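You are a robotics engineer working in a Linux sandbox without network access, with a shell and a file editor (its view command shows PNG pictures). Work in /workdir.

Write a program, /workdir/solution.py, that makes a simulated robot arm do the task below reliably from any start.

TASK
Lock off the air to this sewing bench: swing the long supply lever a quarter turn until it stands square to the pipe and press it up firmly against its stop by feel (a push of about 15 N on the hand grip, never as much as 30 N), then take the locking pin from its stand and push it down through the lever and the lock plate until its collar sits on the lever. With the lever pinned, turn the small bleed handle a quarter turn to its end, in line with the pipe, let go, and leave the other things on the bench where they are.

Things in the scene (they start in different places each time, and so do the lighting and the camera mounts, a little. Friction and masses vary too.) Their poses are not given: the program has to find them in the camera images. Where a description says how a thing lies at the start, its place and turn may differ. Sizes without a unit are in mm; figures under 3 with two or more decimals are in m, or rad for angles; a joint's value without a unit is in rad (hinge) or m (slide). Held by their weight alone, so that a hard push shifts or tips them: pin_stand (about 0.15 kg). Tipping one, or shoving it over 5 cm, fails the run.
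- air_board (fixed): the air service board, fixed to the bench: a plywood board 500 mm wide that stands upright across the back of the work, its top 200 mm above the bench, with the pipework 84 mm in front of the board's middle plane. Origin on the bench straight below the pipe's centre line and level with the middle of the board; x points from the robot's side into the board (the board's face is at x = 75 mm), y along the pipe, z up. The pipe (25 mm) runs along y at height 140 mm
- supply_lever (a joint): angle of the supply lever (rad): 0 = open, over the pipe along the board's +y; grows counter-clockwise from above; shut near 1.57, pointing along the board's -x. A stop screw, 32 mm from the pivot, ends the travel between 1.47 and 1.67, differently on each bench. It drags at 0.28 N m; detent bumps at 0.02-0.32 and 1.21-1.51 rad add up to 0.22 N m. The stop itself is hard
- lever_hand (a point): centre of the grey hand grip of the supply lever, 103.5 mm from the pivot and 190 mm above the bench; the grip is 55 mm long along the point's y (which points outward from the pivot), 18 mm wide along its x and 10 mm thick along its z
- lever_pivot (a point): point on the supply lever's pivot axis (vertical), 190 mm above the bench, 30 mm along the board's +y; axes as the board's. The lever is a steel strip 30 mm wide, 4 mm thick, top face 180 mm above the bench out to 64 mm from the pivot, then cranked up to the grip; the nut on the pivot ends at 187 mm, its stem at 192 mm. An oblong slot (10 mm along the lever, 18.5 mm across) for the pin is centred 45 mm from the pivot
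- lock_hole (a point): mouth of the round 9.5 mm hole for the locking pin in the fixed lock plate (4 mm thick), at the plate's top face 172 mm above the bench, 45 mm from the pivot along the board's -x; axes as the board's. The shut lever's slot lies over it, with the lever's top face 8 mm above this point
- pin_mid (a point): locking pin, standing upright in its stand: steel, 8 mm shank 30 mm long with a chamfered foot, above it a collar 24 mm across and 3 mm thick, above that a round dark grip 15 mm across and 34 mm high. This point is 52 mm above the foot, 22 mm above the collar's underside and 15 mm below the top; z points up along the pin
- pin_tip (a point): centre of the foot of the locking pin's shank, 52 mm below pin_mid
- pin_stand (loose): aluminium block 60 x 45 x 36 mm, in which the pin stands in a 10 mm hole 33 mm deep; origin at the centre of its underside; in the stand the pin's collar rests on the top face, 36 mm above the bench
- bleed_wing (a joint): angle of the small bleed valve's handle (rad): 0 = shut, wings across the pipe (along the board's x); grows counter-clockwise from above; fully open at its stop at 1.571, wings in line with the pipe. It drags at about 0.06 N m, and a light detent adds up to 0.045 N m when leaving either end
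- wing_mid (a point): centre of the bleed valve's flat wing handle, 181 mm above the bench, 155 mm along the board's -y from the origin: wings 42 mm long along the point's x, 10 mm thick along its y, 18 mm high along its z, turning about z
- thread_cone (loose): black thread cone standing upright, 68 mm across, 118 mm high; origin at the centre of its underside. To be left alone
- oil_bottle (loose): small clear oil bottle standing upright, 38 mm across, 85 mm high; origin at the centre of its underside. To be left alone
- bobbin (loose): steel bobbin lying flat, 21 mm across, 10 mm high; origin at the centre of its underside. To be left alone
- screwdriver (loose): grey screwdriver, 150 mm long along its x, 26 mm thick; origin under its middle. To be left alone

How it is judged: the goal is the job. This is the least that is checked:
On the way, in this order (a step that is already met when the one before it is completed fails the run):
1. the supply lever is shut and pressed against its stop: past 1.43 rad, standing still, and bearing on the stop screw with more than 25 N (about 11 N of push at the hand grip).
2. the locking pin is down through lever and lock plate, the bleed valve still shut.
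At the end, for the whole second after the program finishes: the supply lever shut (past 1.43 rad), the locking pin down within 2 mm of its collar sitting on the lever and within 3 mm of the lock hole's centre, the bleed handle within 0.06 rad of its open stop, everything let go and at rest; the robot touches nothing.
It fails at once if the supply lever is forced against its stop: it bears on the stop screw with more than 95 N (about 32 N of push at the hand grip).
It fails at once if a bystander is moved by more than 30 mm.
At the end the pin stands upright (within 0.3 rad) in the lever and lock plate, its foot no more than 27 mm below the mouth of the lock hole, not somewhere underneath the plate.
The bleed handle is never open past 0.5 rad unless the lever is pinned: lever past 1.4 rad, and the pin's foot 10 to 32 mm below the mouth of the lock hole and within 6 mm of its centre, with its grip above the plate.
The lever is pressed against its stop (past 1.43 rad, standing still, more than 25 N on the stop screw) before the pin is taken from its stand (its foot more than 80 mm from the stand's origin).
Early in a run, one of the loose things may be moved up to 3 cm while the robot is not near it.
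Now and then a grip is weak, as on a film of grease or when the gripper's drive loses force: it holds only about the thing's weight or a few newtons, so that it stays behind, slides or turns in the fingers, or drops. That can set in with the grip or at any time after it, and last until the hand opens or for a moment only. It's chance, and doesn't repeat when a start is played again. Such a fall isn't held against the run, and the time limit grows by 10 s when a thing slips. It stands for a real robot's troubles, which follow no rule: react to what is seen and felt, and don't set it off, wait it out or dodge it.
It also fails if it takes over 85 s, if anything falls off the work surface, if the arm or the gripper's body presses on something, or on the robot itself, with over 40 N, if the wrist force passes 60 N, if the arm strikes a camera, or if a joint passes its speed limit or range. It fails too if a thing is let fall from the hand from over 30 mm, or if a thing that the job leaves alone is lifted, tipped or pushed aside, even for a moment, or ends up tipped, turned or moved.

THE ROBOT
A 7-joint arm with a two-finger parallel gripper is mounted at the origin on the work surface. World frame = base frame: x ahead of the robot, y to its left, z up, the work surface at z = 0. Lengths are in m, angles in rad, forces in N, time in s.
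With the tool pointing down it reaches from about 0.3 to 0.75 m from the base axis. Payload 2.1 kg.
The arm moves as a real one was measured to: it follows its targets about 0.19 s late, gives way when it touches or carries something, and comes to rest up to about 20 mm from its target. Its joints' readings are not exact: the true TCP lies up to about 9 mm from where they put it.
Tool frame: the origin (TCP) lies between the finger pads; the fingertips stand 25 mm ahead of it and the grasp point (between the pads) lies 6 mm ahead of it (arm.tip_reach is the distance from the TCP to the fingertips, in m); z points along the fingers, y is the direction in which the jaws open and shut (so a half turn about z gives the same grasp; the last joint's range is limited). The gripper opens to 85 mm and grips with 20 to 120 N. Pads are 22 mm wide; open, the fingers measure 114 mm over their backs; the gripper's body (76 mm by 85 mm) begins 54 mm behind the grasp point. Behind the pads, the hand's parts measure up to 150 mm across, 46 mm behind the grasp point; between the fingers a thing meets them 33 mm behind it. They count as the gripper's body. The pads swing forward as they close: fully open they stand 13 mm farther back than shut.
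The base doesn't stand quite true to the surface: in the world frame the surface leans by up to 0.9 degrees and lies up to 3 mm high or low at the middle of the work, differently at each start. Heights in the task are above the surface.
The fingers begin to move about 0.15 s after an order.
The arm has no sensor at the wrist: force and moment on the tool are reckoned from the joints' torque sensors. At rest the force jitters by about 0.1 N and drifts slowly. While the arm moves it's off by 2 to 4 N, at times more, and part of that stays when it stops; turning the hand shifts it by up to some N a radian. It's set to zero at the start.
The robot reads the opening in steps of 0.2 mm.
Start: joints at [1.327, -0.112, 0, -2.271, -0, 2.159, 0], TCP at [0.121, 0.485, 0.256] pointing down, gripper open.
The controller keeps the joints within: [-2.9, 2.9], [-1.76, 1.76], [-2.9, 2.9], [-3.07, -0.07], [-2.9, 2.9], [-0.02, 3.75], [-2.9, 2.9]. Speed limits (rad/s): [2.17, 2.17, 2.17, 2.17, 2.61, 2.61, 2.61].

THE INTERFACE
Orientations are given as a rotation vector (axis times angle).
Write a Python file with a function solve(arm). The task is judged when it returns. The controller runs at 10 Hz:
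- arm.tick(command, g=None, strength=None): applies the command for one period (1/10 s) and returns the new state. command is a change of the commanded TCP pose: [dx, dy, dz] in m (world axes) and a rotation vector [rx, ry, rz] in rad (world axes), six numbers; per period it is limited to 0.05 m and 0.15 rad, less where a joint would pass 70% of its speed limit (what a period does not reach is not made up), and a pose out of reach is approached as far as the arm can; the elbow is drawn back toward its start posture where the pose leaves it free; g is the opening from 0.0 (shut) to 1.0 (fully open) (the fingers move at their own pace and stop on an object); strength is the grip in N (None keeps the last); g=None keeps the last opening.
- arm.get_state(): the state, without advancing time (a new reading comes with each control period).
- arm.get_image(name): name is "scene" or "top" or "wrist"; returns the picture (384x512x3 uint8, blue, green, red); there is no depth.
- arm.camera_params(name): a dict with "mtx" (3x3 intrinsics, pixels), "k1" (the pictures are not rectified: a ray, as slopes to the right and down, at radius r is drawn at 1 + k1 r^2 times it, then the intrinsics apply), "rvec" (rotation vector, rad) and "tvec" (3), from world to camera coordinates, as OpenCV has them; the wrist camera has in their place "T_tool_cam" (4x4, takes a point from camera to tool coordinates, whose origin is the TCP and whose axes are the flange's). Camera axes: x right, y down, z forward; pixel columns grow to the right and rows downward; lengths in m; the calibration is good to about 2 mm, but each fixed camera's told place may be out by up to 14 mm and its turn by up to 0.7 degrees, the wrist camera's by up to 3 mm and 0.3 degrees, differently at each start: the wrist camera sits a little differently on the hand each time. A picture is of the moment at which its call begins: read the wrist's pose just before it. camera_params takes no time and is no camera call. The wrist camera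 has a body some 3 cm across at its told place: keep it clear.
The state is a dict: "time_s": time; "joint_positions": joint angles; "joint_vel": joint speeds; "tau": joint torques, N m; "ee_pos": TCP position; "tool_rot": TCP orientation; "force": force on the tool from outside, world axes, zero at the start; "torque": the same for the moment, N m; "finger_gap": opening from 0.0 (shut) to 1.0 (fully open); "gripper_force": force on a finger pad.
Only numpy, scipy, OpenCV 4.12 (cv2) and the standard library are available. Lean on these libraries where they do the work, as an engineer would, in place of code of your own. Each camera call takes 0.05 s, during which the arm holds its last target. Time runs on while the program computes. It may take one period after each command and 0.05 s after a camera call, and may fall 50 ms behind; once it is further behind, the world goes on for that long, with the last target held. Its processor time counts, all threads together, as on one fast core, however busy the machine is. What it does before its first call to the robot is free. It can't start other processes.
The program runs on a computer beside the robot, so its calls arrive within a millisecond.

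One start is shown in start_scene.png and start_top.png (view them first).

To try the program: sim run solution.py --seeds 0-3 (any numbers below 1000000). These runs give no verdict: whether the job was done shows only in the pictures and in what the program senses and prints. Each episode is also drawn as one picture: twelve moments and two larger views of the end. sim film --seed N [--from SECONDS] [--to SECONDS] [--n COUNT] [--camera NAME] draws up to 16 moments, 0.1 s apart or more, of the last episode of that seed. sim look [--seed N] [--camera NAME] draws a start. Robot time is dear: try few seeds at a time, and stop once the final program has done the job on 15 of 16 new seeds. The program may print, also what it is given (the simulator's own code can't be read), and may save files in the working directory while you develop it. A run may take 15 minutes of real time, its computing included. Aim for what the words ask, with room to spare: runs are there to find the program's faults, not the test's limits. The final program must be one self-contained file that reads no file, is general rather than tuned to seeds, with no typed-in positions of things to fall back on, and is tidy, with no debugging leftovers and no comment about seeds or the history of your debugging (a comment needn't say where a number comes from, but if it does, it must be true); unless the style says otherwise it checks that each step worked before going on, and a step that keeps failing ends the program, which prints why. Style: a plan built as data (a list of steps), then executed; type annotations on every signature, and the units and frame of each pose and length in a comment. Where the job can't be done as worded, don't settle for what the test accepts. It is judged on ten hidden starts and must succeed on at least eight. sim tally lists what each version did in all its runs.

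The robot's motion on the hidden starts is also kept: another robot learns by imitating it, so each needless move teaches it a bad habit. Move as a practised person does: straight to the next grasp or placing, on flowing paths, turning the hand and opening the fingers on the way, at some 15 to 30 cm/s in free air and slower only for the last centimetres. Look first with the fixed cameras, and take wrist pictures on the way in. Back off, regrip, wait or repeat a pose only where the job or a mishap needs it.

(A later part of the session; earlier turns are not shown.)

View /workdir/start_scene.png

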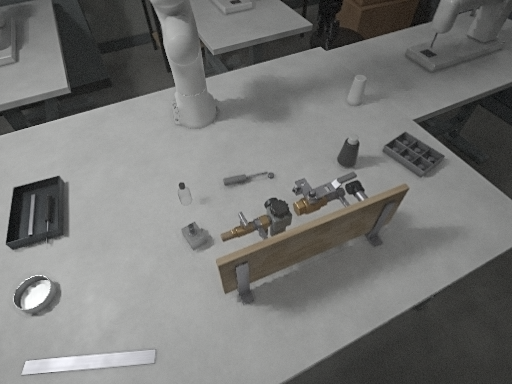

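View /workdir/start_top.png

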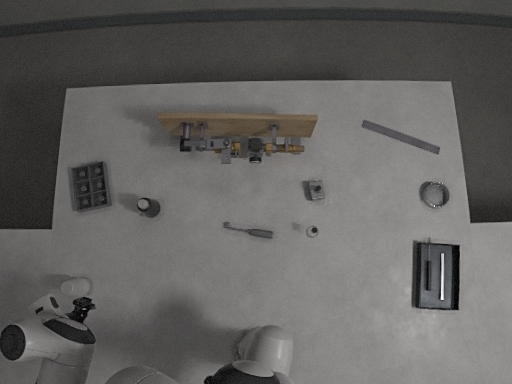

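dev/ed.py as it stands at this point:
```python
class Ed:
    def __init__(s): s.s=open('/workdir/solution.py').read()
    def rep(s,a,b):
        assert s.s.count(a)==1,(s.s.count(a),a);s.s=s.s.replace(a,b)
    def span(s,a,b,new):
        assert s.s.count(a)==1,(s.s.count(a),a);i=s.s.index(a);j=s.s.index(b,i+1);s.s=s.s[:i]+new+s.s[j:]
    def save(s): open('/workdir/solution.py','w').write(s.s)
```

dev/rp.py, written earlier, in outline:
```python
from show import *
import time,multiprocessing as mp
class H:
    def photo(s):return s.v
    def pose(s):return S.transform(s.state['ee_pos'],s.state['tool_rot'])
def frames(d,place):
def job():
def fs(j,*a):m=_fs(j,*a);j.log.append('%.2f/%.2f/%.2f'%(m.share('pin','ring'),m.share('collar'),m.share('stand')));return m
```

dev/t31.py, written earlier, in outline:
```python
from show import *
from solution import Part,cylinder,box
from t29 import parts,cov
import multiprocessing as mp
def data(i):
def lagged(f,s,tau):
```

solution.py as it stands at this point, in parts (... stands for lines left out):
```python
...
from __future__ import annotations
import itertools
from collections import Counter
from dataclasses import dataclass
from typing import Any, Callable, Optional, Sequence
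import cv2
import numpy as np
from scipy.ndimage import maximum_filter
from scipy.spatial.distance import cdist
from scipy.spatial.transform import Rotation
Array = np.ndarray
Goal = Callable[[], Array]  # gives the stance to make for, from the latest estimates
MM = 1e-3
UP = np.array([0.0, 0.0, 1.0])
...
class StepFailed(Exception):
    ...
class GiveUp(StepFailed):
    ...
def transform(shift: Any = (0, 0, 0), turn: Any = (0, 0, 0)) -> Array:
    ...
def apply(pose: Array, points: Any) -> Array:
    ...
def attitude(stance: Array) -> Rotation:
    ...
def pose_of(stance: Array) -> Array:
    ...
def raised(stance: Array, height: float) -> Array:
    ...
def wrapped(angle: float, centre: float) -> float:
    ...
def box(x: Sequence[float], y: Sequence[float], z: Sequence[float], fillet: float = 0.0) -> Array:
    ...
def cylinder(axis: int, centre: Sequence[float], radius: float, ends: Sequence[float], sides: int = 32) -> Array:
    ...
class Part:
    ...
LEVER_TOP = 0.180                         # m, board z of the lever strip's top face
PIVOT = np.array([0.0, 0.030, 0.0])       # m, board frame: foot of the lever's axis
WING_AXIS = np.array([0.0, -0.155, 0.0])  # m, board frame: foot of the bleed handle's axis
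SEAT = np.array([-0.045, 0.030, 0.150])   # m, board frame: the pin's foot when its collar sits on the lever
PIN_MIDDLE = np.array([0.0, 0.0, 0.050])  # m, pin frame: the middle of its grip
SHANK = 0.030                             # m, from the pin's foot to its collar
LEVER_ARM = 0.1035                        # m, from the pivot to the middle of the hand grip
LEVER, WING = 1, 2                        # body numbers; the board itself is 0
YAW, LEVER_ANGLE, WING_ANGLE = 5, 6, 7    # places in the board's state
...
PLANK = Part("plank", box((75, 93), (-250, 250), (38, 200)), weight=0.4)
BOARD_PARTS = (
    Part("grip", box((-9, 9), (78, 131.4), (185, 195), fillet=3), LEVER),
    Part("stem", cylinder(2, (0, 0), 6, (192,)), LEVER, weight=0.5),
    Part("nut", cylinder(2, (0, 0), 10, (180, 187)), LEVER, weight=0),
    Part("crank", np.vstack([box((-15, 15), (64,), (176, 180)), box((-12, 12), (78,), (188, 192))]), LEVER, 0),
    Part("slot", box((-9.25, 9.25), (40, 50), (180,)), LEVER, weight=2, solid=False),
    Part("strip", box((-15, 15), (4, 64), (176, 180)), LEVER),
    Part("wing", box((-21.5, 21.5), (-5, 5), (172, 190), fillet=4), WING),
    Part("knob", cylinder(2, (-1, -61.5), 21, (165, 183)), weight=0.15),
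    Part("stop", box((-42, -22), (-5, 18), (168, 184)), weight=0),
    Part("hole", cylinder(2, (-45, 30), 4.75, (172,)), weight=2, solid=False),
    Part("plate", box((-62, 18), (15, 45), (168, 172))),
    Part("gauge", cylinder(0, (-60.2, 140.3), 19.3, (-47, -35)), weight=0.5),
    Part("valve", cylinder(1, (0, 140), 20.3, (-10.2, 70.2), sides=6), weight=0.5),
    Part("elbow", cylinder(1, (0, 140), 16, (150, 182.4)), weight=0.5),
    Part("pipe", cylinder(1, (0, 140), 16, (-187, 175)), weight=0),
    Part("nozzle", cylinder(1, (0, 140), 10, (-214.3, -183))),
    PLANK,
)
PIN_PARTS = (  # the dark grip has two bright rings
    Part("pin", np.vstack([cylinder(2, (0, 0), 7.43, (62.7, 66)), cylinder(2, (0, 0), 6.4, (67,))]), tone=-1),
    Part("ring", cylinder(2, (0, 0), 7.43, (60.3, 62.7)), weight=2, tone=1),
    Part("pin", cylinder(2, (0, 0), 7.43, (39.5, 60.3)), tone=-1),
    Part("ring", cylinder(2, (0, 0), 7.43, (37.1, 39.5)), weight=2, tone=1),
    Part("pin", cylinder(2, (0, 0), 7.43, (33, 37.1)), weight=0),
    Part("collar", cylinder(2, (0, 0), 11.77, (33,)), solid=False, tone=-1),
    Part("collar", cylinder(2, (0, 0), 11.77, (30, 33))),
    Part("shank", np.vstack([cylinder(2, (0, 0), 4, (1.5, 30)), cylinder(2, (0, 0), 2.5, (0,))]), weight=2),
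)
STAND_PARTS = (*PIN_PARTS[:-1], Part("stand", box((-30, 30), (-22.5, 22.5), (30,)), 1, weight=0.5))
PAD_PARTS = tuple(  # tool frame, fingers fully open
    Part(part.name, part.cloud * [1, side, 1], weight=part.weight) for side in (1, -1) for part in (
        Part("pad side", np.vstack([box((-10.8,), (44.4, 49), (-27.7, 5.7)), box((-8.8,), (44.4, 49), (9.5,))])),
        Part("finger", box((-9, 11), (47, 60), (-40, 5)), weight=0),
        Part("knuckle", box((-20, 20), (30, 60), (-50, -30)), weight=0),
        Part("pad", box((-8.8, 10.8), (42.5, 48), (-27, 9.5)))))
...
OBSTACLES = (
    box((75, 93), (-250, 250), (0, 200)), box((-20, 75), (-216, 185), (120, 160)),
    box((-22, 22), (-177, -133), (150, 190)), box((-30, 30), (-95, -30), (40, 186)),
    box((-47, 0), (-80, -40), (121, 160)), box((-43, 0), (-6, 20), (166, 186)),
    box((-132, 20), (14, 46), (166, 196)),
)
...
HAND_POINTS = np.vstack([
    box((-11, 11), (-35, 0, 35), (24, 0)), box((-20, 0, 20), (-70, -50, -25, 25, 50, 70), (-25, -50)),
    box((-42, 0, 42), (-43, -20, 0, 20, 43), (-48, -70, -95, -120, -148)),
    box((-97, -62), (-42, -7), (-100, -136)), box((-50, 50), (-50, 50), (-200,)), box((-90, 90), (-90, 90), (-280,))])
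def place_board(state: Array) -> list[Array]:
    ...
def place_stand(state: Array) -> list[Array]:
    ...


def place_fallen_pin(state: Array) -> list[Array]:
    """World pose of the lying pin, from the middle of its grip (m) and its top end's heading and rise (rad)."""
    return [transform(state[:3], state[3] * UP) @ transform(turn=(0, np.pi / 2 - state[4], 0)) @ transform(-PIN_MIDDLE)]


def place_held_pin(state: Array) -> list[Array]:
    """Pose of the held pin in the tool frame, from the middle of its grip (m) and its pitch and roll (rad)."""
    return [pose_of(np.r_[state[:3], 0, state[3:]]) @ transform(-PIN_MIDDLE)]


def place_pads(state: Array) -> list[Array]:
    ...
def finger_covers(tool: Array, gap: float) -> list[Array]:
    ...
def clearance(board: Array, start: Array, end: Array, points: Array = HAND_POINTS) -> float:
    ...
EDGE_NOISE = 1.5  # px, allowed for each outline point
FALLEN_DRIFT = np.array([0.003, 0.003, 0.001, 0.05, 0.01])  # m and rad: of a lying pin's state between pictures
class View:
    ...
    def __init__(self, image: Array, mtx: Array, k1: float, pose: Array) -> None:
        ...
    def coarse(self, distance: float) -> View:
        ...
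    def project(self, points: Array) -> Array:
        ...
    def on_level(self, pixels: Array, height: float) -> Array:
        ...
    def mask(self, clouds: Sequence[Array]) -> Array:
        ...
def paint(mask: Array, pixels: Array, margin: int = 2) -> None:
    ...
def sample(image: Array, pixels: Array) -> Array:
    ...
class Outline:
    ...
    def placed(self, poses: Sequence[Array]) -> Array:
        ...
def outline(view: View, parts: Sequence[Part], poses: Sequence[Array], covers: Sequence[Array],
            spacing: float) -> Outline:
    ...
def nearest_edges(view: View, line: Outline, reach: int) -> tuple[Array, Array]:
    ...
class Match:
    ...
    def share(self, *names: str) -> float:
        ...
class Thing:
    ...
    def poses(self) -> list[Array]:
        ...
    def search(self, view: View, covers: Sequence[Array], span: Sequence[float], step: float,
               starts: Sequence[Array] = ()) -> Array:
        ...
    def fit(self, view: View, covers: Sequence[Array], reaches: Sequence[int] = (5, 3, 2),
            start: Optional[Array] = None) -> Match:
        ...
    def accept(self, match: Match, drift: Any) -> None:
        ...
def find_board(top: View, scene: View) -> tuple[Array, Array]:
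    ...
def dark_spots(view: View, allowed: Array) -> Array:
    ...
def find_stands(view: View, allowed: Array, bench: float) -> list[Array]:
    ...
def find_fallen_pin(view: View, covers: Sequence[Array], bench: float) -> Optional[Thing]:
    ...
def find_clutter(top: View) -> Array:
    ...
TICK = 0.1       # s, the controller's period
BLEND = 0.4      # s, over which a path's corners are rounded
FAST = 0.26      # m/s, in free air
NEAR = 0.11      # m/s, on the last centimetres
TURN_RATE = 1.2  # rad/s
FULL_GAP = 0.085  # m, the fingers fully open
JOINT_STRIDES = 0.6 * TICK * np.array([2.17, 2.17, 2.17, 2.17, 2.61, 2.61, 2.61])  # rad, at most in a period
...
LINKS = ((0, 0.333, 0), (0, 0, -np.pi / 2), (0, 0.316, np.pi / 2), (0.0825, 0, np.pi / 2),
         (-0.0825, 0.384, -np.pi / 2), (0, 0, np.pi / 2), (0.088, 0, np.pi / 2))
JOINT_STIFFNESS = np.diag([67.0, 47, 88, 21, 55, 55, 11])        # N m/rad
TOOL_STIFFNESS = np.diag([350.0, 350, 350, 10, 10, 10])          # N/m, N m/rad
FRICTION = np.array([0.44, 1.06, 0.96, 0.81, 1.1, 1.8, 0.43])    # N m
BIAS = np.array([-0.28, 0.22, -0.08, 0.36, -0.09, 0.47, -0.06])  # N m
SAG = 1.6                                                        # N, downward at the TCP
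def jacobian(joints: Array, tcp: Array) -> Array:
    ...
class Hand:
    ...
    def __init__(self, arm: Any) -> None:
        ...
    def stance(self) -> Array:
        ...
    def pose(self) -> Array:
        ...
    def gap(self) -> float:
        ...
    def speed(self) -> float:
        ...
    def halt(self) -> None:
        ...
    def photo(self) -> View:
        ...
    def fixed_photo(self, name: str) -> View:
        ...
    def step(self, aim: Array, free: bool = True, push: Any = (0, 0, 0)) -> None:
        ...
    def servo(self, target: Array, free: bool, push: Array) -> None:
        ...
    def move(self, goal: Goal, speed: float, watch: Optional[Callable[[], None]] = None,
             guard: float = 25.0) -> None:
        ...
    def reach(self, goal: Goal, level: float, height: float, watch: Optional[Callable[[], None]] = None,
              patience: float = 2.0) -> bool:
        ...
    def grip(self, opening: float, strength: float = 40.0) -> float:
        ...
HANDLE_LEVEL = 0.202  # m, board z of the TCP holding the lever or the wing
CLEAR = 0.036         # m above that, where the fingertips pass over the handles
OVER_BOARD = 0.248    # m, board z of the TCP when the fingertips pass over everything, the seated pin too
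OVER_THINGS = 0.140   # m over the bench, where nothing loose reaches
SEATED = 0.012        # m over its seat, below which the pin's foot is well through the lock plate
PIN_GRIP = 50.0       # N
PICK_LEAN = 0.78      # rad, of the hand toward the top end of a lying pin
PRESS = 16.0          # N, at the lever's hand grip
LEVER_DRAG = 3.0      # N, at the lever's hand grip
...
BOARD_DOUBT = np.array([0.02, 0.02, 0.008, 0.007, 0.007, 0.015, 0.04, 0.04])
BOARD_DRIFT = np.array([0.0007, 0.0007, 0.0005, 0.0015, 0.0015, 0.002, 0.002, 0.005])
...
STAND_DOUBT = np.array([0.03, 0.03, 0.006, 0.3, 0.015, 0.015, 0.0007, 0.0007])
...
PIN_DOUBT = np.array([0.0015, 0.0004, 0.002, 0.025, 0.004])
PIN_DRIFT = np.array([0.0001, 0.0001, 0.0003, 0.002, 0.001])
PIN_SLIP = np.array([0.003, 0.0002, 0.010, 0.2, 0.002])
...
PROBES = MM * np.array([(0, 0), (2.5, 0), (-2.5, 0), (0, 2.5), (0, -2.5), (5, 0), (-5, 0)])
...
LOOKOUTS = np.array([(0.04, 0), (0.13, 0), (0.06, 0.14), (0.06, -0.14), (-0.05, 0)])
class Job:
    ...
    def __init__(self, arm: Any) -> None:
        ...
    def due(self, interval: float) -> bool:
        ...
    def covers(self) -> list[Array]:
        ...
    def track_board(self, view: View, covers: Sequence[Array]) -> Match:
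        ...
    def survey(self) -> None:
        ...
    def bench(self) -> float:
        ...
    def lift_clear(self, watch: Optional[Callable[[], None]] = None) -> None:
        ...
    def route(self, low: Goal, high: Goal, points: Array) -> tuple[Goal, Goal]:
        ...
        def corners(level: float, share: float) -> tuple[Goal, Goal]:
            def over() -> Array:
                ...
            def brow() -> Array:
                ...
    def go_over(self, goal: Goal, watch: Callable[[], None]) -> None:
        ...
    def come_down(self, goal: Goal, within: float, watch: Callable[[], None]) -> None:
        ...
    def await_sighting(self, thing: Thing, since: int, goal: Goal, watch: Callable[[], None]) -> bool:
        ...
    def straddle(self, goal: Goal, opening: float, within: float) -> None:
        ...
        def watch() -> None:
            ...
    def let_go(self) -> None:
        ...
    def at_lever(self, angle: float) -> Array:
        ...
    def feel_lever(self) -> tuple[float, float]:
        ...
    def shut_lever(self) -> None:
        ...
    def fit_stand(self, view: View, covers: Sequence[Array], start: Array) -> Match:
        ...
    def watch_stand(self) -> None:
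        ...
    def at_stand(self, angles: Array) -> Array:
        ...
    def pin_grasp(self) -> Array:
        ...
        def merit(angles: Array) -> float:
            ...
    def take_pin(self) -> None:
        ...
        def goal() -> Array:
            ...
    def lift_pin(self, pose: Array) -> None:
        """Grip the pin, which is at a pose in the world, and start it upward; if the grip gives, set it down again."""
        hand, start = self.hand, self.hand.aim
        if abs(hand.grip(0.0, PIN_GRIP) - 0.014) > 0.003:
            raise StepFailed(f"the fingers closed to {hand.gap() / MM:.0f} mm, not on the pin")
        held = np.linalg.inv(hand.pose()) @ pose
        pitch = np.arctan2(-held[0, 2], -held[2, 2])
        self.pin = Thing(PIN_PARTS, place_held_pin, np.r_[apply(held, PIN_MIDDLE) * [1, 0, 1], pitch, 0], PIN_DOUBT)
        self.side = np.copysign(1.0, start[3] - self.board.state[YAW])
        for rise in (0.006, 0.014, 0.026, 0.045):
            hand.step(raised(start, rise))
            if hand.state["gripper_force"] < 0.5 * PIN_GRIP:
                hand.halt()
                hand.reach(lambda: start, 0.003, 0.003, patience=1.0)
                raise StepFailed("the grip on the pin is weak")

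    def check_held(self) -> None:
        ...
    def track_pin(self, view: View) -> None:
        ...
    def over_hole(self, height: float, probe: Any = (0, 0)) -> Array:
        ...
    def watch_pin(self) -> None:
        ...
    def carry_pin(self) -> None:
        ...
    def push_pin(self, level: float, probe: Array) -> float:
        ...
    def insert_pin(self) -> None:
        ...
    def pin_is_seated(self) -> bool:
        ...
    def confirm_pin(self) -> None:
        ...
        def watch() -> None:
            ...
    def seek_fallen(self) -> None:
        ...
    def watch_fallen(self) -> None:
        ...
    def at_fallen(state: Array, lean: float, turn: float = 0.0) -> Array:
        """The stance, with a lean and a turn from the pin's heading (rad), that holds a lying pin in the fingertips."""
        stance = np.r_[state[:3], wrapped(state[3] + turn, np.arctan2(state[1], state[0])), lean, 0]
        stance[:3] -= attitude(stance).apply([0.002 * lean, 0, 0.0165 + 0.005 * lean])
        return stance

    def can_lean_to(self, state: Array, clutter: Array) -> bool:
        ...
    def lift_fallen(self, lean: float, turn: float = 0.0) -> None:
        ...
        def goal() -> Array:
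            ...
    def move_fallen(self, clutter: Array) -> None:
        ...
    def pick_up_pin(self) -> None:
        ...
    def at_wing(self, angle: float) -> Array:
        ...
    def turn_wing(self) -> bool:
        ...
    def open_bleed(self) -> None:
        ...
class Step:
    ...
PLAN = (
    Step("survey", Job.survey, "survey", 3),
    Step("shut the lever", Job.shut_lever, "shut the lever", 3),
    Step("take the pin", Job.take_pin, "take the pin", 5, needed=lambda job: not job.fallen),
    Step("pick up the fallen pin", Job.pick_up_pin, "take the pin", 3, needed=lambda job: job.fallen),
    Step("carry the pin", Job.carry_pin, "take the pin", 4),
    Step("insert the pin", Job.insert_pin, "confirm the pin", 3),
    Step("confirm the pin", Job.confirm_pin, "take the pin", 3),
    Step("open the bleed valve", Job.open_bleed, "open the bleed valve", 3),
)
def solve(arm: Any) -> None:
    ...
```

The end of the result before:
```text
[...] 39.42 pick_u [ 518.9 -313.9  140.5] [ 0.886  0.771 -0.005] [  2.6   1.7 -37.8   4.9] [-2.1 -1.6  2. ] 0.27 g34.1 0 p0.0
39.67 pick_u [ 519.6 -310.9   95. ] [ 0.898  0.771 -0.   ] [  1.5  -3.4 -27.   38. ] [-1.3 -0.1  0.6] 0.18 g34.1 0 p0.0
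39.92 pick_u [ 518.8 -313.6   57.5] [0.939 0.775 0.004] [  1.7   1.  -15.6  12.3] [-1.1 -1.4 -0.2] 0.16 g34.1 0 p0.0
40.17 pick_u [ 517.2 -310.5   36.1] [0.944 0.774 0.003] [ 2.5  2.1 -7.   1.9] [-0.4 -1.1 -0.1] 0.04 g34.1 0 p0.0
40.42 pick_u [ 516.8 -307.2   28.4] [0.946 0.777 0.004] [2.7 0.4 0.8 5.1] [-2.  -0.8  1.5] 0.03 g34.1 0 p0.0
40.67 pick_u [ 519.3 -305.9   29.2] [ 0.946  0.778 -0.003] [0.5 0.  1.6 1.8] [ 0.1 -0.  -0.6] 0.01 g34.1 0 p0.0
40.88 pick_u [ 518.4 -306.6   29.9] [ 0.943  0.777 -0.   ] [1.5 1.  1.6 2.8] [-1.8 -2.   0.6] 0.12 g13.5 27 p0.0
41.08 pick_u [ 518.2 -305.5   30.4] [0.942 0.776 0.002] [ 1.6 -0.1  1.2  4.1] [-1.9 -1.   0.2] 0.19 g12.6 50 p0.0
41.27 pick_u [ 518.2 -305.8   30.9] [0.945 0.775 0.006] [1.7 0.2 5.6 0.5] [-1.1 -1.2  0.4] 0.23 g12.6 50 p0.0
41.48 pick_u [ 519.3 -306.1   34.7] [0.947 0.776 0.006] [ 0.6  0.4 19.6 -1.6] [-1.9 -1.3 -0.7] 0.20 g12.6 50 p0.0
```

```bash
cd /workdir/dev && export OMP_NUM_THREADS=1 && python3 - <<'E'
from ed import Ed
e=Ed()
e.rep("0.0165 + 0.005 * lean","0.018 + 0.003 * lean")
e.save()
E
python3 - <<'E'
from rp import *
from t31 import D,KS
_f=S.Thing.fit;M=[];S.Thing.fit=lambda *a,**k:(M.append(_f(*a,**k)),M[-1])[1]
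for k in ('3208','4201'):
    d=load(k);F=frames(d,'place_held_pin');j=job();j.hand.camera=F[0][0]['pose'];j.pin=S.Thing(S.PIN_PARTS,S.place_held_pin,F[0][0]['prior'],S.PIN_DOUBT)
    print(k,'prior',(F[0][0]['prior']*1e3).round(1),'true',(D[KS.index(k)][2]*1e3).round(1))
    for f,s in F[:10]:
        M.clear();j.track_pin(view(f));print('%.2f'%f['t'],[((m.state*1e3).round(1),'%.2f r%.2f s%.2f c%.2f'%(m.share(),m.share('ring'),m.share('shank'),m.share('collar'))) for m in M])
E
```

```text
3208 prior [-0.9  0.  13.8 -6.6  0. ] true [-5.9  0.2  7.8 20.6  3.6]
12.45 [(array([-2.9,  0.6, 13.1, -1.4, -0.7]), '0.55 r0.72 s0.00 c0.61'), (array([-5.6,  0.4,  7. , 68.9, -0.9]), '0.42 r0.44 s0.00 c0.44')]
12.80 [(array([-3.3,  0.9, 12.7,  1.6, -0.1]), '0.68 r0.81 s0.88 c0.70')]
13.15 [(array([-3.3,  0.9, 12.6,  4.2,  0.7]), '0.69 r0.87 s1.00 c0.61')]
13.50 [(array([-3.4,  1. , 12.6,  5.2,  1.5]), '0.70 r0.87 s0.00 c0.65')]
13.85 [(array([-3.4,  1. , 12.5,  5.7,  2.4]), '0.73 r0.87 s1.00 c0.72')]
14.10 [(array([-3.4,  1. , 12.5,  4.8,  2.7]), '0.70 r0.87 s1.00 c0.67')]
14.35 [(array([-3.4,  1.1, 12.5,  4.6,  3.3]), '0.72 r0.93 s1.00 c0.72')]
14.60 [(array([-3.4,  1.1, 12.4,  4.2,  3.7]), '0.73 r0.87 s1.00 c0.76')]
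14.85 [(array([-3.4,  1.1, 12.4,  3.6,  4.2]), '0.67 r0.82 s0.75 c0.72')]
15.10 [(array([-3.4,  1.1, 12.4,  3.4,  4.9]), '0.68 r0.81 s0.75 c0.78')]
4201 prior [ 1.5 -0.  11.9 -0.5  0. ] true [-1.1  0.3  7.4 14.7 -0.5]
16.85 [(array([ 0.2,  0.6,  9.8,  4.6, -0.4]), '0.64 r0.93 s0.12 c0.85')]
17.20 [(array([0.1, 0.7, 9.7, 6.1, 0.2]), '0.74 r0.87 s1.00 c0.74')]
17.55 [(array([0.1, 0.7, 9.5, 7.2, 0.6]), '0.73 r0.93 s1.00 c0.64')]
17.80 [(array([0.1, 0.7, 9.5, 7.4, 1. ]), '0.74 r0.93 s0.75 c0.74')]
18.05 [(array([0.1, 0.7, 9.5, 6.5, 1.3]), '0.75 r0.93 s1.00 c0.69')]
18.30 [(array([0.1, 0.7, 9.4, 6.9, 1.8]), '0.71 r0.93 s1.00 c0.59')]
18.55 [(array([0. , 0.7, 9.4, 7.1, 1.9]), '0.72 r0.93 s1.00 c0.56')]
18.80 [(array([0. , 0.7, 9.4, 7.2, 2.2]), '0.75 r0.93 s1.00 c0.72')]
19.05 [(array([0. , 0.7, 9.4, 6.8, 2.3]), '0.72 r0.93 s0.75 c0.69')]
19.30 [(array([0. , 0.7, 9.4, 6.6, 2.5]), '0.80 r0.93 s1.00 c0.82')]
```

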